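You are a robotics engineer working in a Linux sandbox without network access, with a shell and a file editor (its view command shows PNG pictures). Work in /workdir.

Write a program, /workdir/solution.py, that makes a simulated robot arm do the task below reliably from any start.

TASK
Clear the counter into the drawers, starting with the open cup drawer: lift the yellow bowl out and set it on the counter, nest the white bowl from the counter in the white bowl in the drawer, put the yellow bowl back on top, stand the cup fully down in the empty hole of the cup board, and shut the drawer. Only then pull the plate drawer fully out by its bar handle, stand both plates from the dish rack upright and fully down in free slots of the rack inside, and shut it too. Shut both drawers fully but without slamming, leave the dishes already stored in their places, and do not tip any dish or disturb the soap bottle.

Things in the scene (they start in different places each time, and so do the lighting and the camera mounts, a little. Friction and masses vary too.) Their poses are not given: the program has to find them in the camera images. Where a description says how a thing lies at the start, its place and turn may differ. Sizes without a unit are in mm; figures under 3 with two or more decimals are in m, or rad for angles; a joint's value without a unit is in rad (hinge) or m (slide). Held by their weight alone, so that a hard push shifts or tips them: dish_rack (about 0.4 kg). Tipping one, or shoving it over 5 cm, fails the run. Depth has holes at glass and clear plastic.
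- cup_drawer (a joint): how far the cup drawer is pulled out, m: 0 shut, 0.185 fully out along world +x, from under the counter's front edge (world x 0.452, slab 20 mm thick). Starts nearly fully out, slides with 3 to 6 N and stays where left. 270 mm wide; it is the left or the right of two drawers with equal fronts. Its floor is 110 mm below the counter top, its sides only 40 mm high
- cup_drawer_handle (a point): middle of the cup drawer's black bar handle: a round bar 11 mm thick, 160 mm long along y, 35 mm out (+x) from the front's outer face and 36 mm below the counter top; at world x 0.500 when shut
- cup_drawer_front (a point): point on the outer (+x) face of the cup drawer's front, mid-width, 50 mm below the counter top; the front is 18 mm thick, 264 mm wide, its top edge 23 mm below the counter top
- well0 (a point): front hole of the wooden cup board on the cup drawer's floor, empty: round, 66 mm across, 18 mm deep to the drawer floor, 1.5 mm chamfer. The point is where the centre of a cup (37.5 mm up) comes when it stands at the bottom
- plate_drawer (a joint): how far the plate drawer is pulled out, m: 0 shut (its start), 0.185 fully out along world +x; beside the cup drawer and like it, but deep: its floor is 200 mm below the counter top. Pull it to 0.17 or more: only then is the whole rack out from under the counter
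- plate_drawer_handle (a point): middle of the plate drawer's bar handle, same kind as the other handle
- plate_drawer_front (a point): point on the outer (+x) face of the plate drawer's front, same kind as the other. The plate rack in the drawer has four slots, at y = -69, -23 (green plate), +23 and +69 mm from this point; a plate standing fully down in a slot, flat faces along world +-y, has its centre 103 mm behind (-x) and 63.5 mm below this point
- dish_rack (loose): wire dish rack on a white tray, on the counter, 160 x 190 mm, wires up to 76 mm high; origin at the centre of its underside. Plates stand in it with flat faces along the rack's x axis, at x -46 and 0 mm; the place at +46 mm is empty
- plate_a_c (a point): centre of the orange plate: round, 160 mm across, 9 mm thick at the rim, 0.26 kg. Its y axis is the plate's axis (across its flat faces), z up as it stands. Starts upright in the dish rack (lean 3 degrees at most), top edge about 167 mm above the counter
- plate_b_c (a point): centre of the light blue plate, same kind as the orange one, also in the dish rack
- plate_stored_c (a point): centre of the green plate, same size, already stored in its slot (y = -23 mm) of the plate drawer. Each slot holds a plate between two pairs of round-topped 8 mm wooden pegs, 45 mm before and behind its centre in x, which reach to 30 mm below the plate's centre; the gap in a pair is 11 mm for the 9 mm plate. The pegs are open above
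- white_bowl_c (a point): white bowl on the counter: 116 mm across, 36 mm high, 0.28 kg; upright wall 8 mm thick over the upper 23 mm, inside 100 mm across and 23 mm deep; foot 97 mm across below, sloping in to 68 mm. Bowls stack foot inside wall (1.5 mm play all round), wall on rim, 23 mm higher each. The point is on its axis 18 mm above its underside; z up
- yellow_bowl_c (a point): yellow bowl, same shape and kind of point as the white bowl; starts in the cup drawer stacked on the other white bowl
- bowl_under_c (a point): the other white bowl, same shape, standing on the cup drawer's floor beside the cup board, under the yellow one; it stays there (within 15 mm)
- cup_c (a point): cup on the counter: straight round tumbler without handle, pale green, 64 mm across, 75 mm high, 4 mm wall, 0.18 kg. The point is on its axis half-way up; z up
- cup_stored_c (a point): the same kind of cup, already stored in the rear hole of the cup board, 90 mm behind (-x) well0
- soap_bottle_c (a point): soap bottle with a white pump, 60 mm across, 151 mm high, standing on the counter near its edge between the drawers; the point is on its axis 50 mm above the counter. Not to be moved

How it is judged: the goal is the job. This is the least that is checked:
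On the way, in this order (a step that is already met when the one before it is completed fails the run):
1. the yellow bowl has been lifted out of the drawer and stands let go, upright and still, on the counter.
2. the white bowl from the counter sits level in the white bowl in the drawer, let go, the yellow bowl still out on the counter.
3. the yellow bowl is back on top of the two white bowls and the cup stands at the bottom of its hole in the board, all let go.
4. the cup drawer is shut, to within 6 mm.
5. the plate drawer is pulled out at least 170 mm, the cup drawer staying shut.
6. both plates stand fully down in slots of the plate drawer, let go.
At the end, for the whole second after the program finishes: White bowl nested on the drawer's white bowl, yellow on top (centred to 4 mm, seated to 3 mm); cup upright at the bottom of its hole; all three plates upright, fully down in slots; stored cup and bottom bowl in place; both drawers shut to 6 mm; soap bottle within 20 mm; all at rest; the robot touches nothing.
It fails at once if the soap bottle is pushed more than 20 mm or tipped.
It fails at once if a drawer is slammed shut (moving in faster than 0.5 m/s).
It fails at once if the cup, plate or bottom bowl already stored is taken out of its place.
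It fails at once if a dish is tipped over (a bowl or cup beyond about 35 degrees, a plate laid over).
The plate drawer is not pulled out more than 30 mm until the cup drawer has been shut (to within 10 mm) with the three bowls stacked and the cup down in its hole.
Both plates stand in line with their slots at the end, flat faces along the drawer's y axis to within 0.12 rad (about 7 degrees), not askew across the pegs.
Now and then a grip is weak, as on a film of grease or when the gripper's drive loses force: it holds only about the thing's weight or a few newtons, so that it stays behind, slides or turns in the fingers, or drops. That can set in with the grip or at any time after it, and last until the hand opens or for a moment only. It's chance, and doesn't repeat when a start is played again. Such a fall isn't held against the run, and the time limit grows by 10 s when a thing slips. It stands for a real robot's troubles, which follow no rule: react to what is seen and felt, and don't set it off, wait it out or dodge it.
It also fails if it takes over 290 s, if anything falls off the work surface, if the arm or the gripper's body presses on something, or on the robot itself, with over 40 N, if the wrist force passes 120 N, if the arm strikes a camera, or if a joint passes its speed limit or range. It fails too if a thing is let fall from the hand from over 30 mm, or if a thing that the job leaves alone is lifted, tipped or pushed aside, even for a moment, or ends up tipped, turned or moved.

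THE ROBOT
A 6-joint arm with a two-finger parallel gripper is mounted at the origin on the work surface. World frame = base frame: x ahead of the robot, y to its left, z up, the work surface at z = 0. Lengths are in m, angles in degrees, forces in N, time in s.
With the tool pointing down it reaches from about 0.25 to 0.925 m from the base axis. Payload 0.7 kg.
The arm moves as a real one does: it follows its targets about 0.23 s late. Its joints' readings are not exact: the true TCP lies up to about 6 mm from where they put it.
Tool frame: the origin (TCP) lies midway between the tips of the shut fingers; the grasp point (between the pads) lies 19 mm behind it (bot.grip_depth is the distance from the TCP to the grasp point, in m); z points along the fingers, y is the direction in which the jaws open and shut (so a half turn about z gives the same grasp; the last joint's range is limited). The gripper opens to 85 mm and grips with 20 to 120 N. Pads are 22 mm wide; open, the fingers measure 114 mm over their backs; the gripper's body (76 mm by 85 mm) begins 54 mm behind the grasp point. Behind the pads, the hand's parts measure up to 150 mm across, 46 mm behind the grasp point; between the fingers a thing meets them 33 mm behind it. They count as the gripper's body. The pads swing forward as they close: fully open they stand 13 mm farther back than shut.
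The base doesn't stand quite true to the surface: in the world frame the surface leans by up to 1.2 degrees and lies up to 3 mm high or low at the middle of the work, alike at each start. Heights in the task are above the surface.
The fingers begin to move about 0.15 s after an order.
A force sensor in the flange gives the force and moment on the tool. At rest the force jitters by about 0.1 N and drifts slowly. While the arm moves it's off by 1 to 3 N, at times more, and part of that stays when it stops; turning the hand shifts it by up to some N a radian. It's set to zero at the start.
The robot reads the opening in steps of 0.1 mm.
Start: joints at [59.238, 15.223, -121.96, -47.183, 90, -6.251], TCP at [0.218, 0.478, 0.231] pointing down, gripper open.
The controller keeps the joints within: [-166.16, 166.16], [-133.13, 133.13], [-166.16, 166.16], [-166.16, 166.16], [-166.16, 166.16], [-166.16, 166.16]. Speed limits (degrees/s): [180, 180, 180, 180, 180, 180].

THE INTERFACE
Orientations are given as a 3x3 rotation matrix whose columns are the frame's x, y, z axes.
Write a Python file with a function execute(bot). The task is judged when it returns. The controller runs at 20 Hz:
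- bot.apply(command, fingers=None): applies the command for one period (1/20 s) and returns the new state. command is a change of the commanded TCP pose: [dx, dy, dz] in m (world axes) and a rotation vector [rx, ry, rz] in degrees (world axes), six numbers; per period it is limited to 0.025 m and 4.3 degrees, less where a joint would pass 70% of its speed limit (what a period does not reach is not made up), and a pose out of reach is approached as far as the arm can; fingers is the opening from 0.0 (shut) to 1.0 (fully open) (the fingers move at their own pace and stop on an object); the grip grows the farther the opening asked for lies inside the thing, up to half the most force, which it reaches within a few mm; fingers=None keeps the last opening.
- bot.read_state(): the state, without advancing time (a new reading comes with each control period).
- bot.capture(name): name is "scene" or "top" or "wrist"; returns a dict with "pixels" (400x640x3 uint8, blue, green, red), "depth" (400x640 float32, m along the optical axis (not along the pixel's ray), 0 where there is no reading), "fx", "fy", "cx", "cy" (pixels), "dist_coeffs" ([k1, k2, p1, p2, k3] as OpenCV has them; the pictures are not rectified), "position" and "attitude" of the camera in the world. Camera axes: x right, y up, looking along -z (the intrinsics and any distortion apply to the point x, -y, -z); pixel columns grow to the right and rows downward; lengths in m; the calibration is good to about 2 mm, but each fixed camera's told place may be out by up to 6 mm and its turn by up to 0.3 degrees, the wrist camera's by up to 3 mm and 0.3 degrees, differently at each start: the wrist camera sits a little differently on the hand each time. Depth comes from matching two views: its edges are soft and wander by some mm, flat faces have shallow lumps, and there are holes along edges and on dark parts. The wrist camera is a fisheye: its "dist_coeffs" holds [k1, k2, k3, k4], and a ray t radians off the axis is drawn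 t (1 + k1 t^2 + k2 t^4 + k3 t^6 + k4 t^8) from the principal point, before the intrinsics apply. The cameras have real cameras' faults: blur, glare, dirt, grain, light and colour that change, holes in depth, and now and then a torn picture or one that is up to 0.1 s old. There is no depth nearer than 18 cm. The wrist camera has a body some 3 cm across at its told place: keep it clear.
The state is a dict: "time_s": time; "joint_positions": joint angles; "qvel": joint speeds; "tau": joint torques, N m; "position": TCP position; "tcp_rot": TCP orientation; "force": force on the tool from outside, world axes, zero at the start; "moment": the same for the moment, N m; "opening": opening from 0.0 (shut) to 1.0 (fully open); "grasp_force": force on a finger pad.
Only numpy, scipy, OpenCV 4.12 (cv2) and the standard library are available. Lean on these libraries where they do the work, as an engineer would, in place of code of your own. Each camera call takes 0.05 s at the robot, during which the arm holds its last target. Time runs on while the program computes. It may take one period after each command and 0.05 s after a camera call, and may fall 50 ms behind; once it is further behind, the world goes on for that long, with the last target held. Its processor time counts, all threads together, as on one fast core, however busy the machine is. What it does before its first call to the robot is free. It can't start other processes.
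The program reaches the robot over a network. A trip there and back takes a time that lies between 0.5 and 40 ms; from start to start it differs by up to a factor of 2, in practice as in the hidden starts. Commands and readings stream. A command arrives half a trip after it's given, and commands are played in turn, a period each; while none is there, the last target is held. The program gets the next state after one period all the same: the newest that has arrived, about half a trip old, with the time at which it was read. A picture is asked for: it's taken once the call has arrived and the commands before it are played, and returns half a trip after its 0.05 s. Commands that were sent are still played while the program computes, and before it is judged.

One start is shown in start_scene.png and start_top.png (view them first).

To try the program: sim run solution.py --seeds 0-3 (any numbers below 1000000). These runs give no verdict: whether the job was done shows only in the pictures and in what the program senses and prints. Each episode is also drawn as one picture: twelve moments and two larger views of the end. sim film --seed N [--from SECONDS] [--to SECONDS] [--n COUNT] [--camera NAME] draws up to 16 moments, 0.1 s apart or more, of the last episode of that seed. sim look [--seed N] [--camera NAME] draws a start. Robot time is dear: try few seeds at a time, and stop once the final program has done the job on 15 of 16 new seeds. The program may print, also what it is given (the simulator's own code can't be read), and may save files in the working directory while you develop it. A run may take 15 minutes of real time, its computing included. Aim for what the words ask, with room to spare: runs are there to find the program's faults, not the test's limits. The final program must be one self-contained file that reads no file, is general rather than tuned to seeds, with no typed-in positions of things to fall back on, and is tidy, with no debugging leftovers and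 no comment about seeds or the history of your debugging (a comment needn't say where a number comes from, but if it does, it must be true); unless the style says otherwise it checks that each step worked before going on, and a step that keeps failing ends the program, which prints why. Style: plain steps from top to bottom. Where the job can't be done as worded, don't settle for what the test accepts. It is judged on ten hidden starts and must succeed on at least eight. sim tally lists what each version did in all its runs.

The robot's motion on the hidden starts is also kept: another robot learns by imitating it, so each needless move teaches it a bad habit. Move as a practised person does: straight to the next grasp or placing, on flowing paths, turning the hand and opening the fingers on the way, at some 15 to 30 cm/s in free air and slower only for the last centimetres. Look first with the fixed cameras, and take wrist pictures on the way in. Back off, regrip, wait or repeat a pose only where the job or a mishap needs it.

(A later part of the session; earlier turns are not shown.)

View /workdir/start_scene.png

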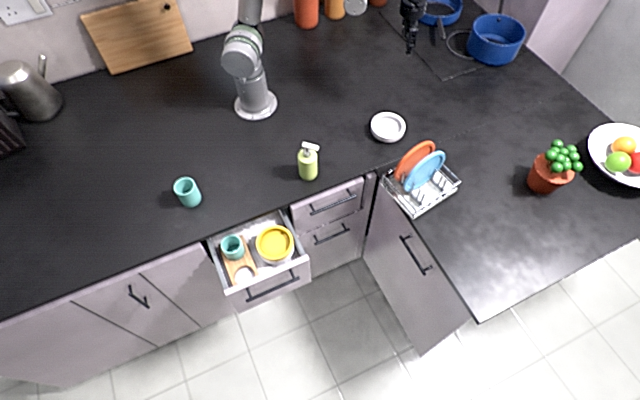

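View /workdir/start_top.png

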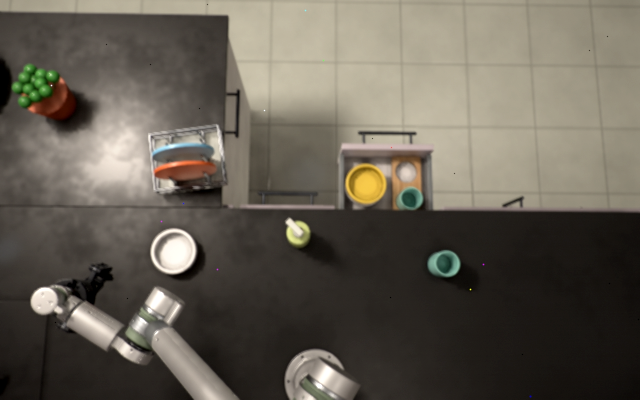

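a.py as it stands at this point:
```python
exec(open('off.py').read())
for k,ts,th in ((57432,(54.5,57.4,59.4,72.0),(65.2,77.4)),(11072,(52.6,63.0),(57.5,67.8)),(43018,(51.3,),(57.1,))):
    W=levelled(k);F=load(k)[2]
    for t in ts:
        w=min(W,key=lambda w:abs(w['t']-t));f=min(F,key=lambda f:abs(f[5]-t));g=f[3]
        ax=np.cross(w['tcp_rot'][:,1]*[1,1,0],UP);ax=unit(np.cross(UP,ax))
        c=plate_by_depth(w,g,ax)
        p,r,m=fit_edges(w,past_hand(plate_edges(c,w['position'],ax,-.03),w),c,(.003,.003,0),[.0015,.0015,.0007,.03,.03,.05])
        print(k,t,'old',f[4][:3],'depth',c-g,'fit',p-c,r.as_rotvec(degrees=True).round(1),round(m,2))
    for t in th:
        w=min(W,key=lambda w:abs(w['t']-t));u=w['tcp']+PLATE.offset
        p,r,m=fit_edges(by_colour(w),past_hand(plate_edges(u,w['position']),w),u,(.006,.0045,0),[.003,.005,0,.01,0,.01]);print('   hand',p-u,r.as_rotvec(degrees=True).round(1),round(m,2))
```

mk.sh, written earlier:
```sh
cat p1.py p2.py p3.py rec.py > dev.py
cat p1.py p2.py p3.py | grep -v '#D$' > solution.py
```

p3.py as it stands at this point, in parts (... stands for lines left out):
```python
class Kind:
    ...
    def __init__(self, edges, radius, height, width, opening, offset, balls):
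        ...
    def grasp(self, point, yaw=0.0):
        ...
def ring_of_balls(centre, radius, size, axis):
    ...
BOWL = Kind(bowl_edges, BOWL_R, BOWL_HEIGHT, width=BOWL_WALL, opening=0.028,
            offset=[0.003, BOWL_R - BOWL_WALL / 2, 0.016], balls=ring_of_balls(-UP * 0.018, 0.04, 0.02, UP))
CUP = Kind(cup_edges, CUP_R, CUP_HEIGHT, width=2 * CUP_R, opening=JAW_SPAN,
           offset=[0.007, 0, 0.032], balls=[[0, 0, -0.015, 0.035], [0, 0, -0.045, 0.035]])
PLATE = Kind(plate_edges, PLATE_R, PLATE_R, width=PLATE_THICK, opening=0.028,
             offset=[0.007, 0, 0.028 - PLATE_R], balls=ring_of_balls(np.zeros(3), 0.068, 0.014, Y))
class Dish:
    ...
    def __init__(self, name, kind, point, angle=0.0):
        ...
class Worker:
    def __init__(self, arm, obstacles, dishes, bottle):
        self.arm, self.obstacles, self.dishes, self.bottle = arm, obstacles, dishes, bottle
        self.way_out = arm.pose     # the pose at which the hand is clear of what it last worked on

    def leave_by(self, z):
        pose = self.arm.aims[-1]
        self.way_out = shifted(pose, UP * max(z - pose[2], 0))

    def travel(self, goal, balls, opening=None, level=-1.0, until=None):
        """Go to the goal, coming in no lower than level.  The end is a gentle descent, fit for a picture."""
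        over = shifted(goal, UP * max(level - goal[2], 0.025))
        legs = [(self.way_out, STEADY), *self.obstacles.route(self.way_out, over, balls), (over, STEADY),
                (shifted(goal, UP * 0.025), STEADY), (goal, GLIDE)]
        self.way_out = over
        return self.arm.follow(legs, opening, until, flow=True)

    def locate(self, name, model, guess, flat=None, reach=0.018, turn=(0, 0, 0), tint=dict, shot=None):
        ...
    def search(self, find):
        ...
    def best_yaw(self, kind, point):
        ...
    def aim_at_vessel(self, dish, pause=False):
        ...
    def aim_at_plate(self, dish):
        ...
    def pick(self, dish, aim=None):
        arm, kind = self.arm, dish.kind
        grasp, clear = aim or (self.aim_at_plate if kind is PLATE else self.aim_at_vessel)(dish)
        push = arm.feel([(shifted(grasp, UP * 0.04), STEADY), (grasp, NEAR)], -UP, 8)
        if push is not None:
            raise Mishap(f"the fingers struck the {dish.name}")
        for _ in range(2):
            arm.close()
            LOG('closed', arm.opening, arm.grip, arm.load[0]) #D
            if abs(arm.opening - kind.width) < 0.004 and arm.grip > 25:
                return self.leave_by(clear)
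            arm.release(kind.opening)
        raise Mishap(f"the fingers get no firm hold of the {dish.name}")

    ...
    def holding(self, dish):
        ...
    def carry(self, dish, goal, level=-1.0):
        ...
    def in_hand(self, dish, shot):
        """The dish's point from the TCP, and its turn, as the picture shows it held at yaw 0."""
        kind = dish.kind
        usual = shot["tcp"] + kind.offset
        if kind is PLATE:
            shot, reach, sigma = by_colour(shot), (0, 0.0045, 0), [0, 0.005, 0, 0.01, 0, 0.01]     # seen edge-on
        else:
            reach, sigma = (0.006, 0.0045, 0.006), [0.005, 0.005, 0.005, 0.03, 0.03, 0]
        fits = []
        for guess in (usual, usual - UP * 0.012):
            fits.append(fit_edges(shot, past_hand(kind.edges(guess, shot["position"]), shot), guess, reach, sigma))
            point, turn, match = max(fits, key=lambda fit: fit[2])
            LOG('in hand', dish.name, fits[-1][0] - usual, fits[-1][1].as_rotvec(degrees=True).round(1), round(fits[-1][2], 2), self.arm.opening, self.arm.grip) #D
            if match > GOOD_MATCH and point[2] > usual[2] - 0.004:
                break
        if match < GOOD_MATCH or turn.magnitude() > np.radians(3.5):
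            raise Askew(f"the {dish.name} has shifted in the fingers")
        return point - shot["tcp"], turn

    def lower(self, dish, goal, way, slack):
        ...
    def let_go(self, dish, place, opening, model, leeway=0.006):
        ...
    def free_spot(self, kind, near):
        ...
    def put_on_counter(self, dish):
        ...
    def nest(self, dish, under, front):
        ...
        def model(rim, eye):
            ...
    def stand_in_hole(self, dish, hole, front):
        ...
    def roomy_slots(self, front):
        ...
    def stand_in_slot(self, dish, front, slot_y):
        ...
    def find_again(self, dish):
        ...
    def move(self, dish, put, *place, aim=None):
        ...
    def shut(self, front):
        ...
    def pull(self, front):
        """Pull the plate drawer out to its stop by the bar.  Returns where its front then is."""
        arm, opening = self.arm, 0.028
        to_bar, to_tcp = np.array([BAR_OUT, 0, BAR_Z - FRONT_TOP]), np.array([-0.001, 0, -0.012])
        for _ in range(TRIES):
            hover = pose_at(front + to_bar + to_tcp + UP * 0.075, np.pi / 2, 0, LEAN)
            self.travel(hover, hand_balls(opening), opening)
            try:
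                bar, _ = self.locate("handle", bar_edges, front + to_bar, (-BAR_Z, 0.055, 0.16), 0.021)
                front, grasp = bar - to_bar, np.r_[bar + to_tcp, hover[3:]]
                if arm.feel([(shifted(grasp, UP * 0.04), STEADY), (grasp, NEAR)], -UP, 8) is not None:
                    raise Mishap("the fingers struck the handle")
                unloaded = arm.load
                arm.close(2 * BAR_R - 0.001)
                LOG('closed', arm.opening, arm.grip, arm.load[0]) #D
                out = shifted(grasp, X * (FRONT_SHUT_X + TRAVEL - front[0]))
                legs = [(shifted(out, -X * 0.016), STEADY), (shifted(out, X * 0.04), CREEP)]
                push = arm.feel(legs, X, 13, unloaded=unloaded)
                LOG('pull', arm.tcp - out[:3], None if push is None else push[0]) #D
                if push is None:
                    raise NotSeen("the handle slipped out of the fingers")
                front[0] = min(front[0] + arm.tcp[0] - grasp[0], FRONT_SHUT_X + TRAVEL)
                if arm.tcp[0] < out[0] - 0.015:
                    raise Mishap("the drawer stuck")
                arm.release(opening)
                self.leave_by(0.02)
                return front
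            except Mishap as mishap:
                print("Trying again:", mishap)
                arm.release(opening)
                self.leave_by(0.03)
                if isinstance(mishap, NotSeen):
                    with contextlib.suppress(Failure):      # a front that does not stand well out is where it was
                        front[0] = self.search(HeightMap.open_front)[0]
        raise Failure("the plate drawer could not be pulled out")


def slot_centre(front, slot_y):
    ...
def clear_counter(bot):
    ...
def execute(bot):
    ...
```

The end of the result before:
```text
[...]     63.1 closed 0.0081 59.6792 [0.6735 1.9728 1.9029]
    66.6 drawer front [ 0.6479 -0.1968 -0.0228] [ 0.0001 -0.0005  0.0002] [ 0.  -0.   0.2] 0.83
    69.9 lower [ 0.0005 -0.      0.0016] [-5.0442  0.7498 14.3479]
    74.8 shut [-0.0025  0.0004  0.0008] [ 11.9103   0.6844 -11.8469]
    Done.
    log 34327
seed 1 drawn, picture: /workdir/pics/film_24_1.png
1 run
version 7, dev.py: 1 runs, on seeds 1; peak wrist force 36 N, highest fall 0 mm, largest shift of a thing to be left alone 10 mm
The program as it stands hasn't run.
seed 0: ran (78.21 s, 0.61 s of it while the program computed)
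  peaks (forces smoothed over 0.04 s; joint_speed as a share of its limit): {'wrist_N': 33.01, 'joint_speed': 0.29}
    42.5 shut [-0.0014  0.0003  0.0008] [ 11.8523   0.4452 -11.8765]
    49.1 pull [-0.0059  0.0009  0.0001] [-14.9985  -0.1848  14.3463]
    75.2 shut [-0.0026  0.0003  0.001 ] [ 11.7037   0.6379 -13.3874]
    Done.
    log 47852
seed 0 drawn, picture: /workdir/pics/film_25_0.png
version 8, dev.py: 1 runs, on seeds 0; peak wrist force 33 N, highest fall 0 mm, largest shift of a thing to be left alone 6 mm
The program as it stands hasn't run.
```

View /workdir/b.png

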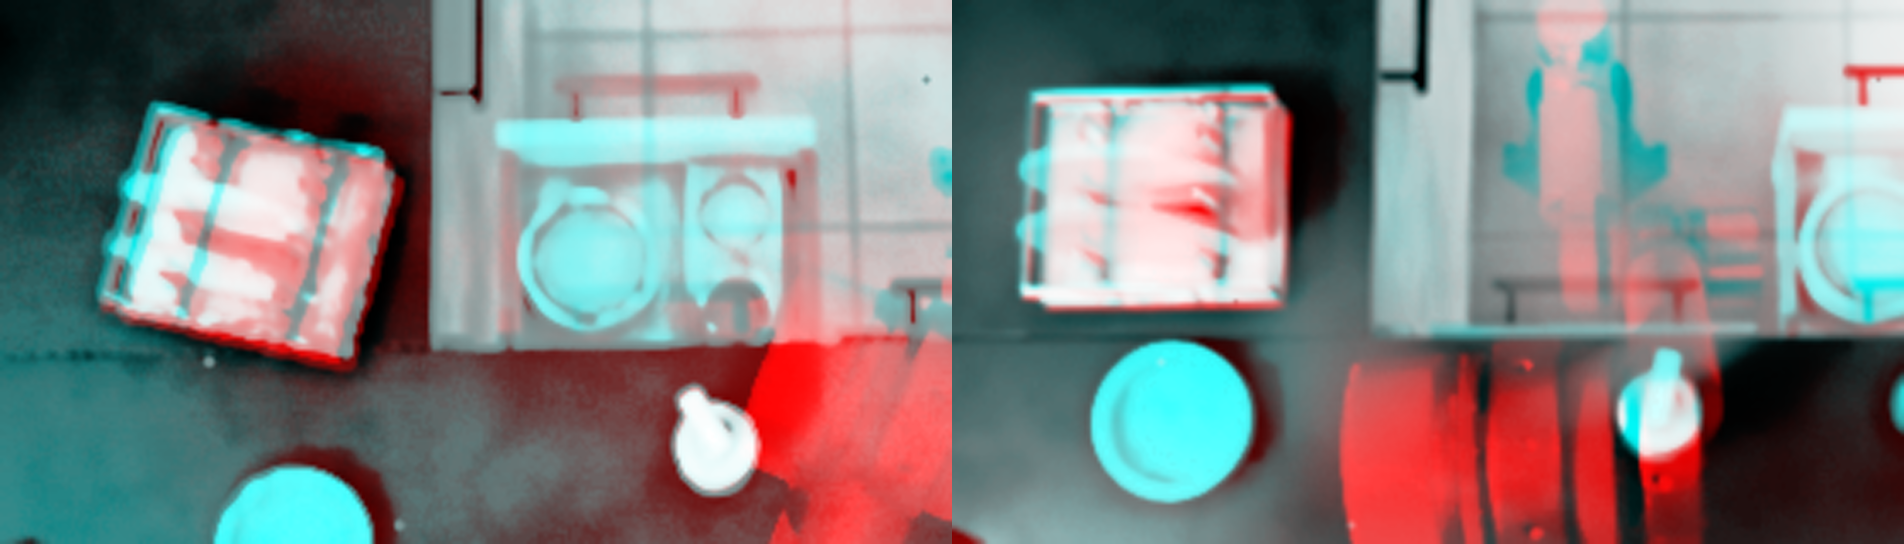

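```bash
cd /workdir; cat > a.py <<'E'
exec(open('off.py').read())
log,shots,F=load(34327);p=shots[0][2]['position'].copy()
for c,f,s in log:
    p=p+c[:3]
    if 50.3<s['time_s']<52.3: print(round(s['time_s'],2),s['position'],((s['position']-p)*1e3).round(1),s['force'].round(1),round(s['opening']*85,1),np.degrees(Rotation.from_matrix(s['tcp_rot']).as_euler('ZYX')).round(1))
E
python3 a.py
```

```text
50.31 [0.5396 0.3954 0.1342] [-0.3  0.8  4.4] [1.1 2.3 0.9] 28.0 [  77.4   20.8 -179.5]
50.36 [0.5397 0.3952 0.1328] [-0.1  0.6  3. ] [1.  2.1 1.3] 28.0 [  77.4   20.8 -179.5]
50.41 [0.5399 0.3951 0.132 ] [0.  0.5 2.1] [1.2 2.1 1.6] 28.0 [  77.4   20.8 -179.5]
50.46 [0.54   0.3951 0.1315] [0.1 0.4 1.7] [0.8 2.2 1.4] 28.0 [  77.4   20.8 -179.5]
50.51 [0.5401 0.395  0.1312] [0.2 0.4 1.4] [1.  2.1 1.7] 28.0 [  77.4   20.8 -179.5]
50.56 [0.5401 0.395  0.131 ] [0.2 0.4 1.2] [1.2 2.2 1.7] 28.0 [  77.4   20.8 -179.5]
50.61 [0.5401 0.395  0.1309] [0.3 0.4 1.1] [1.5 1.8 2. ] 28.0 [  77.4   20.8 -179.5]
50.66 [0.5401 0.395  0.1308] [0.2 0.4 1. ] [1.2 2.1 1.8] 28.0 [  77.4   20.8 -179.5]
50.71 [0.5401 0.395  0.1307] [0.2 0.3 0.9] [1.1 1.9 1.5] 22.1 [  77.4   20.8 -179.5]
50.76 [0.5401 0.3949 0.1306] [0.2 0.3 0.8] [1.2 1.8 1.6] 14.8 [  77.4   20.8 -179.5]
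50.81 [0.5403 0.3949 0.1307] [0.4 0.3 0.9] [1.2 3.8 2.6] 8.1 [  77.4   20.8 -179.6]
50.86 [0.5403 0.3949 0.1307] [0.5 0.3 0.9] [0.9 2.3 3.2] 8.1 [  77.4   20.8 -179.6]
50.91 [0.5403 0.3949 0.1307] [0.5 0.3 0.6] [1.  2.4 3.3] 8.1 [  77.4   20.8 -179.6]
50.96 [0.5403 0.3949 0.1307] [ 0.4  0.3 -0.4] [0.9 2.4 3.4] 8.1 [  77.4   20.8 -179.6]
51.01 [0.5403 0.3949 0.1307] [ 0.5  0.3 -3. ] [1.1 2.5 3.1] 8.1 [  77.4   20.8 -179.6]
51.06 [0.5403 0.3949 0.1307] [ 0.5  0.2 -7.5] [1.  2.6 3.3] 8.1 [  77.4   20.8 -179.6]
51.11 [0.5403 0.3949 0.1307] [  0.5   0.2 -13.9] [1.  2.4 3.3] 8.1 [  77.4   20.8 -179.6]
51.16 [0.54   0.3947 0.1307] [  0.2  -0.1 -21.9] [3.3 5.4 4.9] 8.1 [  77.4   20.9 -179.5]
51.21 [0.5386 0.3937 0.1311] [ -1.2  -1.1 -30.3] [ 2.3  3.6 -2.6] 8.1 [  77.5   21.1 -179.3]
51.26 [0.5368 0.3924 0.1331] [ -2.9  -2.5 -37.3] [ 1.3  2.5 -5. ] 8.1 [  77.6   21.5 -178.9]
51.31 [0.5366 0.3922 0.1383] [ -3.1  -2.7 -41. ] [ 1.6  2.3 -4.4] 8.1 [  77.6   21.5 -178.9]
51.36 [0.5374 0.3928 0.1462] [ -2.3  -2.2 -42.1] [ 2.   1.9 -2.6] 8.1 [  77.6   21.4 -179. ]
51.41 [0.5382 0.3934 0.1551] [ -1.5  -1.7 -42.2] [ 2.3  2.8 -2.2] 8.1 [  77.5   21.3 -179.1]
51.46 [0.5386 0.3937 0.1639] [ -1.1  -1.5 -42.4] [ 1.1  2.9 -2.9] 8.1 [  77.5   21.2 -179.2]
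51.51 [0.5387 0.3938 0.1725] [ -1.   -1.2 -42.6] [ 1.8  1.  -2.4] 8.1 [  77.5   21.2 -179.2]
51.56 [0.5388 0.3938 0.1812] [ -0.8   0.1 -41.9] [ 1.1  1.9 -2.5] 8.1 [  77.5   21.2 -179.2]
51.61 [0.5388 0.3938 0.1899] [ -0.7   3.4 -39.5] [ 1.4  2.5 -2.4] 8.1 [  77.5   21.2 -179.2]
51.66 [0.5388 0.3938 0.1986] [ -0.6   9.4 -35. ] [ 1.   2.6 -2.4] 8.1 [  77.5   21.2 -179.2]
51.71 [0.5387 0.3931 0.2068] [ -0.5  17.7 -28.7] [ 1.5  3.5 -1.8] 8.1 [  77.4   21.1 -179.2]
51.76 [0.5387 0.3912 0.2141] [ -0.3  27.1 -21.3] [ 1.3  4.  -1.3] 8.1 [  77.1   21.1 -179.3]
51.81 [0.5387 0.3877 0.2204] [ -0.1  36.3 -13.8] [ 0.2  3.2 -3.1] 8.1 [  76.6   21.  -179.3]
51.86 [0.54   0.3828 0.2266] [ 1.4 44.7 -5.9] [ 1.   2.9 -0.7] 8.1 [  75.7   20.8 -179.5]
51.91 [0.5412 0.3756 0.2312] [ 2.9 50.9  0.3] [ 1.4  3.3 -0.5] 8.1 [  74.5   20.6 -179.7]
51.96 [0.5409 0.3655 0.2329] [ 2.8 54.2  3.7] [ 0.1  3.5 -0.9] 8.1 [  73.2   20.7 -179.7]
52.01 [0.5399 0.3536 0.2328] [ 2.1 55.7  5.3] [ 0.3  1.7 -1.5] 8.1 [  71.8   20.9 -179.5]
52.06 [0.5396 0.3413 0.232 ] [ 2.  56.8  6.2] [ 0.3  2.3 -2.4] 8.1 [  70.2   20.9 -179.5]
52.11 [0.5395 0.3288 0.2311] [ 2.2 57.7  7. ] [ 0.6  1.7 -2.7] 8.1 [  68.5   20.9 -179.5]
52.16 [0.5394 0.3159 0.23  ] [ 2.3 58.2  7.6] [ 1.   1.5 -2.3] 8.1 [  66.8   20.9 -179.5]
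52.21 [0.5393 0.3029 0.2286] [ 2.4 58.5  7.9] [ 0.9  1.4 -2.2] 8.1 [  65.1   20.9 -179.5]
52.26 [0.5391 0.2897 0.2271] [ 2.5 58.7  8.1] [ 0.1  1.7 -2.3] 8.1 [  63.3   20.9 -179.6]
```

```bash
cd /workdir; python3 - <<'E'
s=open('p3.py').read()
def rep(a,b):
    global s
    assert a in s,a
    s=s.replace(a,b)
rep('''last worked on
''','''last worked on
        self.aside = []             # how far beside the jaws' middle the wrist camera has shown held things
''')
rep('''    def travel(''','''    def centred(self, grasp):
        """The grasp, corrected for the wrist camera sitting a little to one side."""
        return shifted(grasp, -heading(grasp[3] + np.pi / 2) * np.median(self.aside or [0]))

    def travel(''')
rep('''        push = arm.feel([(shifted(grasp, UP * 0.04), STEADY), (grasp, NEAR)], -UP, 8)
        if push is not None:''','''        grasp = self.centred(grasp)
        if arm.feel([(shifted(grasp, UP * 0.04), STEADY), (grasp, NEAR)], -UP, 8) is not None:''')
rep('''                return self.leave_by(clear)''','''                arm.follow([(shifted(grasp, UP * 0.012), GLIDE)], flow=True)
                return self.leave_by(clear)''')
rep('''        return point - shot["tcp"], turn''','''        self.aside.append(point[1] - usual[1])
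        return point - shot["tcp"], turn''')
rep("front, grasp = bar - to_bar, np.r_[bar + to_tcp, hover[3:]]","front, grasp = bar - to_bar, self.centred(np.r_[bar + to_tcp, hover[3:]])")
rep("np.array([-0.001, 0, -0.012])","np.array([-0.003, 0, -0.012])")
open('p3.py','w').write(s)
E
sh mk.sh; sim run dev.py --seeds 6,8,9,11 > o.txt; cat o.txt | grep -vE "arc|yaw" | cut -c1-130; sim tally | tail -2
```

```text
seed 6: ran (79.97 s, 0.51 s of it while the program computed)
  peaks (forces smoothed over 0.04 s; joint_speed as a share of its limit): {'wrist_N': 33.81, 'joint_speed': 0.52}
  printed:
    3.4 yellow bowl [ 0.5342  0.1454 -0.0527] [-0.0038 -0.0016 -0.0017] [-0.2  0.1  0. ] 0.78
    5.1 closed 0.0066 57.6585 [ 0.6768 -3.7214  1.086 ]
    7.2 in hand yellow bowl [ 0.0014 -0.0004 -0.0012] [-0.9  0.4  0. ] 0.91 0.0066 57.6754
    8.8 lower [ 0.0011  0.0004 -0.0003] [-1.086  -1.5522 10.5013]
    9.1 let go yellow bowl [0.3704 0.151  0.0347] [0.0004 0.001  0.0004] [-0.3  0.9 -0. ] 0.85
    10.9 white bowl [0.3891 0.4085 0.0345] [ 0.0019 -0.001   0.0001] [-0.4  0.2 -0. ] 0.79
    12.6 closed 0.0068 54.7624 [ 0.9988 -5.9015 -0.3481]
    15.2 in hand white bowl [ 0.0006 -0.0001 -0.0016] [-0.5  1.  -0. ] 0.83 0.0067 54.7524
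    15.2 bottom bowl [ 0.5359  0.1457 -0.0752] [0.0017 0.0003 0.0005] [0. 0. 0.] 0.69
    17.1 lower [ 0.0017  0.0001 -0.0019] [-1.964  -1.0338 12.7975]
    17.4 let go white bowl [ 0.537   0.1448 -0.0533] [ 0.0011 -0.0009 -0.0011] [ 0.6  0.1 -0. ] 0.75
    19.2 yellow bowl [0.3714 0.1505 0.0349] [0.0014 0.0005 0.0006] [ 0.2 -0.1  0. ] 0.86
    20.9 closed 0.0067 54.935 [ 1.5835 -4.0666  0.3959]
    22.5 in hand yellow bowl [ 0.0005 -0.0004 -0.0009] [-0.4  0.1 -0. ] 0.84 0.0067 54.8279
    22.5 white bowl [ 0.5382  0.1452 -0.0519] [ 0.0024 -0.0005  0.0003] [0. 0. 0.] 0.49
    24.3 lower [-0.      0.     -0.0012] [-1.9264 -1.1146 10.7436]
    24.6 let go yellow bowl [ 0.538   0.1444 -0.03  ] [-0.0002 -0.0008 -0.0011] [0.6 0.1 0. ] 0.71
    27.5 cup [ 0.3743 -0.3923  0.0722] [ 0.0022  0.0082 -0.0011] [-0.1  0.   0. ] 0.71
    29.2 closed 0.0625 62.8406 [ 0.3606 -3.408  14.0713]
    32.3 in hand cup [-0.0007 -0.0005 -0.0016] [ 0.  -0.7  0. ] 0.77 0.0624 65.6449
    32.4 hole [ 0.5789  0.0204 -0.0935] [0.0028 0.001  0.0002] [0. 0. 0.] 0.73
    35.9 lower [ 0.0016  0.0002 -0.0008] [-1.6666  0.2456  9.1455]
    36.2 let go cup [ 0.5796  0.0198 -0.0378] [ 0.0006 -0.0006 -0.0014] [0.1 0.2 0. ] 0.88
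    40.7 shut [-0.0021  0.0003  0.0008] [ 11.5765   0.559  -13.5556]
    43.3 handle [ 0.4996 -0.2044 -0.0382] [-0.0004 -0.0098 -0.0005] [ 0. -0.  0.] 0.96
    44.9 closed 0.0103 15.2975 [-2.7374  5.5843  4.0376]
    47.6 pull [-0.0022  0.      0.    ] [-13.5461   2.2566  12.6239]
    47.9 slots 0.07 0.07
    51.1 by depth (array([ 0.0079,  0.0068, -0.0011]), np.float64(-0.5))
    52.8 closed 0.0079 59.6202 [-1.6684 -0.2924  0.6211]
    56.5 in hand plate [-0.     -0.0009  0.    ] [-0.1  0.   0. ] 0.65 0.0079 58.9168
    56.6 drawer front [ 0.6494 -0.2051 -0.0272] [ 0.0016 -0.0007 -0.002 ] [ 0.  -0.   0.1] 0.83
    59.9 lower [0.0006 0.0002 0.0017] [-3.9802  0.5179 13.0479]
    60.2 let go plate [ 0.5464 -0.1814 -0.1177] [ 0.      0.0009 -0.    ] [ 0.3 -0.   0.3] 1.0
    63.5 by depth (array([ 0.0054,  0.005 , -0.0007]), np.float64(-0.4))
    65.2 closed 0.0079 59.4801 [-1.8651 -0.5569  0.5728]
    68.7 in hand plate [-0.     -0.0008  0.    ] [-0.1  0.  -0.2] 0.58 0.0079 58.9168
    68.7 drawer front [ 0.6494 -0.2054 -0.0271] [-0.     -0.0003  0.0001] [ 0.  -0.   0.2] 0.84
    72.0 lower [ 0.0004 -0.      0.002 ] [-3.9695  0.5361 11.8469]
    72.3 let go plate [ 0.5462 -0.1366 -0.1176] [ 0.      0.0002 -0.    ] [ 0.3 -0.   0.8] 0.94
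    76.9 shut [-0.0018  0.0003  0.0007] [ 12.0777   0.734  -12.0827]
    Done.
    log 25062
seed 8: ran (78.83 s, 0.38 s of it while the program computed)
  peaks (forces smoothed over 0.04 s; joint_speed as a share of its limit): {'wrist_N': 35.67, 'joint_speed': 0.52}
  printed:
    3.4 yellow bowl [ 0.5299  0.1463 -0.0604] [-0.0021  0.0053 -0.0094] [-0.1 -0.1 -0. ] 0.78
    5.1 closed 0.0069 57.0071 [-2.9082  5.5591  7.6622]
    7.5 in hand yellow bowl [-0.0002  0.0015 -0.002 ] [-0.1  0.8 -0. ] 0.77 0.0069 57.3097
    9.1 lower [ 0.0008  0.0003 -0.0005] [-0.8336 -2.7059 13.2746]
    9.4 let go yellow bowl [0.2906 0.17   0.0282] [0.0006 0.     0.0016] [ 0.2  1.6 -0. ] 0.73
    10.9 white bowl [0.3759 0.2985 0.0278] [-0.001  -0.0008  0.0013] [-0.  0.  0.] 0.76
    12.6 closed 0.0071 57.833 [-0.8444  6.9488  3.0426]
    14.7 in hand white bowl [-0.0009  0.0011 -0.0026] [ 0.3  1.5 -0. ] 0.67 0.0071 57.8713
    14.7 bottom bowl [ 0.5314  0.1459 -0.0826] [ 0.0015 -0.0004  0.0008] [0. 0. 0.] 0.72
    16.6 lower [ 0.0013  0.0003 -0.0023] [-2.1778 -1.293  11.186 ]
    16.9 let go white bowl [ 0.5326  0.1463 -0.0606] [ 0.0012  0.0004 -0.001 ] [-0.  1. -0.] 0.69
    19.1 yellow bowl [0.2917 0.1697 0.0282] [ 0.0017 -0.0003  0.0016] [ 0.2  0.  -0. ] 0.85
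    20.8 closed 0.0068 55.6366 [-1.7413  6.4021  4.583 ]
    22.7 in hand yellow bowl [-0.0013  0.0019 -0.0036] [ 1.   0.7 -0. ] 0.74 0.0068 55.9441
    22.7 white bowl [ 0.5338  0.1453 -0.0597] [ 0.0025 -0.0006 -0.0001] [-0.  0.  0.] 0.68
    24.6 lower [ 0.0009  0.0003 -0.0033] [-1.669  -2.1018 10.9369]
    24.9 let go yellow bowl [ 0.5349  0.145  -0.0376] [ 0.0011 -0.0003 -0.0008] [-0.1  1.4 -0. ] 0.69
    27.4 cup [ 0.378  -0.2457  0.0662] [0.0011 0.0041 0.0007] [ 0.1 -0.3  0. ] 0.95
    29.1 closed 0.0617 66.0871 [-2.9328  6.0186 15.7727]
    31.8 in hand cup [-0.      0.0005 -0.0007] [ 0.1 -0.5 -0. ] 0.79 0.0617 65.3158
    31.8 hole [ 0.5789  0.0203 -0.1003] [0.001  0.0031 0.0011] [-0.  0. -0.] 0.96
    35.4 lower [ 0.0016  0.0001 -0.0006] [-2.2538 -0.1331 10.3906]
    35.7 let go cup [ 0.5786  0.0203 -0.045 ] [-0.0003 -0.     -0.0017] [-0.1  0.6 -0. ] 0.85
    40.3 shut [-0.003   0.0003  0.0008] [ 11.1921   0.1255 -11.1589]
    42.8 handle [ 0.4972 -0.1994 -0.0444] [-0.0028 -0.0056  0.001 ] [0. 0. 0.] 0.96
    44.4 closed 0.0103 15.5608 [3.1468 4.9377 4.2914]
    46.9 pull [-0.0043  0.0001 -0.0001] [-15.5923   2.0066  13.8338]
    47.2 slots 0.07 0.07
    50.4 by depth (array([ 0.0035,  0.0017, -0.0005]), np.float64(0.0))
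    52.0 closed 0.0079 59.5983 [1.6443 1.4839 3.647 ]
    55.5 in hand plate [-0.  0. -0.] [-0.5  0.   0.2] 0.54 0.0079 58.9737
    55.5 drawer front [ 0.6482 -0.1982 -0.0332] [ 0.0025  0.0012 -0.0017] [ 0. -0. -0.] 0.87
    58.9 lower [0.0011 0.0001 0.0012] [-1.6616  0.8059 10.845 ]
    59.2 let go plate [ 0.5452 -0.1743 -0.1237] [-0.     0.001 -0.   ] [-0.5 -0.  -0.2] 1.0
    62.4 by depth (array([ 0.0022,  0.0003, -0.0004]), np.float64(-0.3))
    64.1 closed 0.0081 59.4785 [1.6613 0.532  3.2126]
    67.4 in hand plate [-0.     0.001 -0.   ] [-0.2  0.  -0.2] 0.62 0.0081 58.8963
    67.5 drawer front [ 0.6483 -0.1987 -0.0323] [ 0.0002 -0.0005  0.0009] [ 0.  -0.  -0.1] 0.74
    70.8 lower [ 0.0003 -0.0001  0.0004] [-3.4163  1.0202 10.3569]
    71.1 let go plate [ 0.5454 -0.1291 -0.1228] [ 0.      0.0004 -0.    ] [ 0.3 -0.  -0.1] 0.78
    75.8 shut [-0.0019  0.0003  0.0007] [ 12.3722   0.6498 -12.2341]
    Done.
    log 49793
seed 9: ran (79.6 s, 0.47 s of it while the program computed)
  peaks (forces smoothed over 0.04 s; joint_speed as a share of its limit): {'wrist_N': 35.28, 'joint_speed': 0.52}
  printed:
    3.6 yellow bowl [ 0.5308  0.1432 -0.0531] [-0.0132 -0.0038 -0.0021] [-0.3 -0.2  0. ] 0.82
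    5.2 closed 0.0069 56.1741 [-3.5927 -2.0563  2.7198]
    7.3 in hand yellow bowl [ 0.0015 -0.001  -0.0006] [-0.8 -0.3  0. ] 0.83 0.0069 56.3797
    8.8 lower [0.0011 0.0005 0.0005] [-1.2443 -1.1953 11.2612]
    9.2 let go yellow bowl [0.3704 0.1913 0.0351] [0.0004 0.0013 0.0011] [0.  0.3 0. ] 0.77
    10.7 white bowl [0.3219 0.3441 0.0352] [ 0.0041 -0.0001  0.0013] [ 0.2 -0.3 -0. ] 0.78
    12.4 closed 0.0068 54.1683 [-2.9501 -1.9302  0.2015]
    14.5 in hand white bowl [ 0.0011 -0.0009 -0.0014] [-0.6  0.3 -0. ] 0.89 0.0068 54.2369
    14.5 bottom bowl [ 0.5322  0.1431 -0.0758] [ 0.0015 -0.0002  0.0002] [ 0. -0.  0.] 0.71
    16.3 lower [ 0.0011  0.0002 -0.0005] [-2.0525 -1.1414  9.4295]
    16.6 let go white bowl [ 0.5321  0.1434 -0.0532] [-0.0001  0.0003 -0.0004] [-0.   0.2  0. ] 0.73
    18.4 yellow bowl [0.3715 0.1911 0.035 ] [0.0015 0.0011 0.0011] [ 0.3 -0.1  0. ] 0.87
    20.0 closed 0.0069 54.4238 [-2.2457 -2.3567  1.1596]
    21.6 in hand yellow bowl [ 0.0003 -0.0007 -0.0007] [-0.4  0.1  0. ] 0.86 0.0069 54.3105
    21.6 white bowl [ 0.5342  0.1429 -0.0527] [ 0.002  -0.0002  0.0001] [ 0. -0.  0.] 0.61
    23.4 lower [ 0.     -0.     -0.0003] [-1.4832 -0.791  12.5144]
    23.7 let go yellow bowl [ 0.5335  0.1429 -0.0298] [-0.0007 -0.     -0.0001] [-0.2  0.1  0. ] 0.79
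    26.6 cup [ 0.3538 -0.3702  0.0729] [ 0.006   0.0086 -0.    ] [-0.2 -0.4 -0. ] 0.93
    28.2 closed 0.0629 62.4668 [-3.0663 -1.2    16.2779]
    31.3 in hand cup [-0.0008 -0.0006 -0.0009] [-0.4 -0.8 -0. ] 0.78 0.0627 65.7322
    31.3 hole [ 0.5788  0.0173 -0.093 ] [0.006  0.0031 0.001 ] [ 0. -0. -0.] 0.96
    34.9 lower [ 0.0019  0.0002 -0.0009] [-4.0873 -0.1092 14.1726]
    35.2 let go cup [ 0.5787  0.0175 -0.0378] [-0.0001  0.0002 -0.0018] [0.  0.7 0. ] 0.91
    39.8 shut [-0.003   0.0003  0.0008] [ 12.0678   0.5095 -12.2344]
    42.4 handle [ 0.4992 -0.2046 -0.0377] [-0.0008 -0.0078  0.0004] [0. 0. 0.] 0.96
    43.9 closed 0.0103 15.6918 [-0.2612  6.5003  2.742 ]
    46.6 pull [-0.0024  0.0001 -0.0002] [-15.3668   2.2958  13.8967]
    46.9 slots 0.07 0.07
    50.4 by depth (array([ 0.0074,  0.0069, -0.0004]), np.float64(1.2))
    52.0 closed 0.0079 59.8028 [-0.2081  1.114   0.9255]
    55.9 in hand plate [-0.     -0.0009 -0.    ] [-0.1  0.  -0.2] 0.65 0.0079 59.2272
    55.9 drawer front [ 0.6499 -0.2064 -0.0262] [ 0.0023 -0.0018 -0.0015] [ 0.  -0.   0.2] 0.88
    59.2 lower [ 0.0005 -0.0001  0.0019] [-5.0273  1.0551 14.5468]
    59.5 let go plate [ 0.5468 -0.1835 -0.1167] [0.     0.0002 0.    ] [0.4 0.  0.6] 0.89
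    63.0 by depth (array([ 0.0051,  0.0006, -0.0003]), np.float64(0.9))
    64.6 closed 0.0081 59.6018 [-0.3616  1.1499  1.1772]
    68.3 in hand plate [-0.     -0.0008  0.    ] [-0.1  0.  -0.2] 0.81 0.0079 59.0117
    68.4 drawer front [ 0.6498 -0.2068 -0.0263] [-0.0001 -0.0004 -0.0001] [0.  0.  0.2] 0.91
    71.6 lower [ 0.0003 -0.0001  0.0018] [-3.3513  1.137   9.1744]
    71.9 let go plate [ 0.5466 -0.1382 -0.1168] [ 0.     -0.0001  0.    ] [0.5 0.  0.4] 0.78
    76.6 shut [-0.0024  0.0003  0.0007] [ 12.0326   0.1199 -12.4297]
    Done.
    log 42249
seed 11: ran (91.85 s, 0.63 s of it while the program computed)
  peaks (forces smoothed over 0.04 s; joint_speed as a share of its limit): {'wrist_N': 29.54, 'joint_speed': 0.29}
  printed:
    4.4 yellow bowl [ 0.5325 -0.1432 -0.053 ] [ 0.0005  0.0008 -0.002 ] [ 0.3 -0.   0. ] 0.78
    6.1 closed 0.007 55.9686 [0.3642 1.6317 0.9519]
    8.2 in hand yellow bowl [-0.0024 -0.0004 -0.0017] [ 1.2  0.4 -0. ] 0.77 0.007 55.908
    9.8 lower [ 0.0006 -0.001  -0.0014] [-2.4606 -0.3604 12.9085]
    10.2 let go yellow bowl [ 0.3708 -0.171   0.0342] [ 0.0008 -0.001   0.0003] [ 0.2  1.1 -0. ] 0.83
    13.3 white bowl [0.371  0.3884 0.0348] [ 0.0005 -0.0053  0.0009] [-0.1 -0.  -0. ] 0.72
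    14.9 closed 0.0073 57.6019 [-0.5566  1.9084  2.8488]
    18.3 in hand white bowl [ 0.0045 -0.0001 -0.0003] [-1.1  1.  -0. ] 0.42 0.0067 59.3835
    18.3 in hand white bowl [-0.0018 -0.0005 -0.0069] [-1.2  3.8  0. ] 0.78 0.0067 59.3835
    Trying again: the white bowl has shifted in the fingers
    20.8 in hand white bowl [-0.003  -0.0003 -0.009 ] [-0.2  3.9 -0. ] 0.84 0.0067 59.3742
    20.8 in hand white bowl [-0.0031 -0.0001 -0.0092] [-0.2  4.  -0. ] 0.82 0.0067 59.3742
    23.2 lower [ 0.0004 -0.0006  0.0064] [-1.6141 -0.7479  6.8152]
    23.6 let go white bowl [ 0.266  -0.2906  0.0332] [-0.004  -0.0006 -0.0008] [ 0.1  1.9 -0. ] 0.78
    24.7 white bowl [ 0.2675 -0.2921  0.0341] [-0.0025 -0.0021  0.0001] [ 0.1  0.3 -0. ] 0.87
    26.3 closed 0.007 55.7101 [-0.2064  0.7295  2.0678]
    28.5 in hand white bowl [-0.0014 -0.0006 -0.0007] [-0.3  1.1  0. ] 0.83 0.007 55.5521
    28.5 bottom bowl [ 0.5323 -0.1439 -0.0758] [-0.0002 -0.0006  0.0002] [-0.  0. -0.] 0.61
    30.3 lower [ 0.0017  0.0001 -0.0004] [-2.6074 -0.7493 11.066 ]
    30.6 let go white bowl [ 0.5328 -0.1437 -0.0531] [ 0.0006  0.0002 -0.0003] [-0.1  0.8  0. ] 0.73
    32.4 yellow bowl [ 0.372  -0.1723  0.0346] [ 0.002  -0.0023  0.0006] [ 0.2 -0.2 -0. ] 0.91
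    34.1 closed 0.007 55.6955 [0.1926 0.7094 2.0043]
    Trying again: the yellow bowl slipped out of the fingers
    36.3 yellow bowl [ 0.3716 -0.166   0.0345] [-0.0004  0.0064 -0.0001] [ 0.3 -0.1 -0. ] 0.9
    38.0 closed 0.0071 56.9136 [-0.9003  0.8174  3.1467]
    39.6 in hand yellow bowl [-0.0022 -0.0004 -0.002 ] [ 0.   0.5 -0. ] 0.68 0.0071 57.099
    39.6 white bowl [ 0.5343 -0.1453 -0.0529] [ 0.002  -0.0014 -0.0001] [-0. -0.  0.] 0.57
    41.4 lower [ 0.0014  0.0001 -0.0014] [-2.756  -0.1628  9.1037]
    41.7 let go yellow bowl [ 0.5344 -0.145  -0.0302] [ 0.0001  0.0002 -0.0003] [-0.1  1.  -0. ] 0.77
    43.7 cup [ 0.388  -0.3728  0.0727] [-0.0005  0.0075 -0.0002] [-0.5 -0.4 -0. ] 0.76
    45.3 closed 0.063 62.7663 [-1.4161  2.2417 14.7497]
    47.5 in hand cup [-0.0002 -0.0008 -0.0008] [ 0.  -0.9  0. ] 0.82 0.0629 65.7521
    47.5 hole [ 0.5784 -0.2694 -0.0936] [ 0.0039 -0.0001  0.0005] [0. 0. 0.] 1.0
    51.0 lower [ 0.0014  0.0001 -0.0002] [-1.445   0.5152  6.8591]
    51.3 let go cup [ 0.5775 -0.2691 -0.0375] [-0.0008  0.0003 -0.0009] [-0.4  0.5  0. ] 0.95
    55.8 shut [-0.0022  0.0003  0.0008] [ 12.1078   0.6941 -12.225 ]
    58.3 handle [ 0.4978  0.0753 -0.0385] [-0.0022 -0.0045 -0.0005] [0. 0. 0.] 1.0
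    59.9 closed 0.0103 16.214 [1.6834 0.0738 1.6155]
    62.4 pull [-0.0044  0.0007  0.0001] [-15.4298  -0.0191  14.2507]
    62.6 slots 0.0448 0.07
    65.0 by depth (array([ 0.009 , -0.0023, -0.001 ]), np.float64(-2.1))
    66.7 closed 0.0081 59.9551 [1.1863 1.4951 2.2504]
    69.7 in hand plate [-0.     -0.0006  0.    ] [0.1 0.  0.1] 0.65 0.0081 59.2782
    69.7 drawer front [ 0.6452  0.0759 -0.0243] [-0.0005  0.0006  0.0013] [ 0.  -0.   0.1] 0.92
    73.2 lower [ 0.0007  0.0003 -0.0005] [-4.73   -0.7373 15.6759]
    73.5 let go plate [ 0.5421  0.0989 -0.1148] [ 0.      0.0003 -0.    ] [ 0.5 -0.  -0. ] 0.89
    75.8 by depth (array([ 0.0061, -0.0012, -0.0006]), np.float64(-2.2))
    77.4 closed 0.0081 59.4948 [0.2388 1.5343 2.5856]
    80.3 in hand plate [-0.     -0.0008 -0.    ] [-0.2  0.  -0.1] 0.69 0.0081 58.7963
    80.3 drawer front [ 0.6453  0.0752 -0.0242] [ 0.0002 -0.0007  0.0001] [ 0.  -0.   0.3] 0.9
    83.8 lower [ 0.0006  0.0004 -0.0003] [-6.0484 -0.4377 16.2287]
    84.1 let go plate [ 0.542   0.1448 -0.1147] [-0.      0.0012 -0.    ] [ 0.5 -0.   0.1] 0.89
    88.9 shut [-0.0028  0.0002  0.001 ] [ 12.1723   0.5187 -13.7849]
    Done.
    log 65010
seed 6 drawn, picture: /workdir/pics/film_29_6.png
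seed 8 drawn, picture: /workdir/pics/film_29_8.png
seed 9 drawn, picture: /workdir/pics/film_29_9.png
seed 11 drawn, picture: /workdir/pics/film_29_11.png
4 run
version 9, dev.py: 4 runs, on seeds 6,8-9,11; peak wrist force 36 N, highest fall 0 mm, largest shift of a thing to be left alone 6 mm
The program as it stands hasn't run.
```

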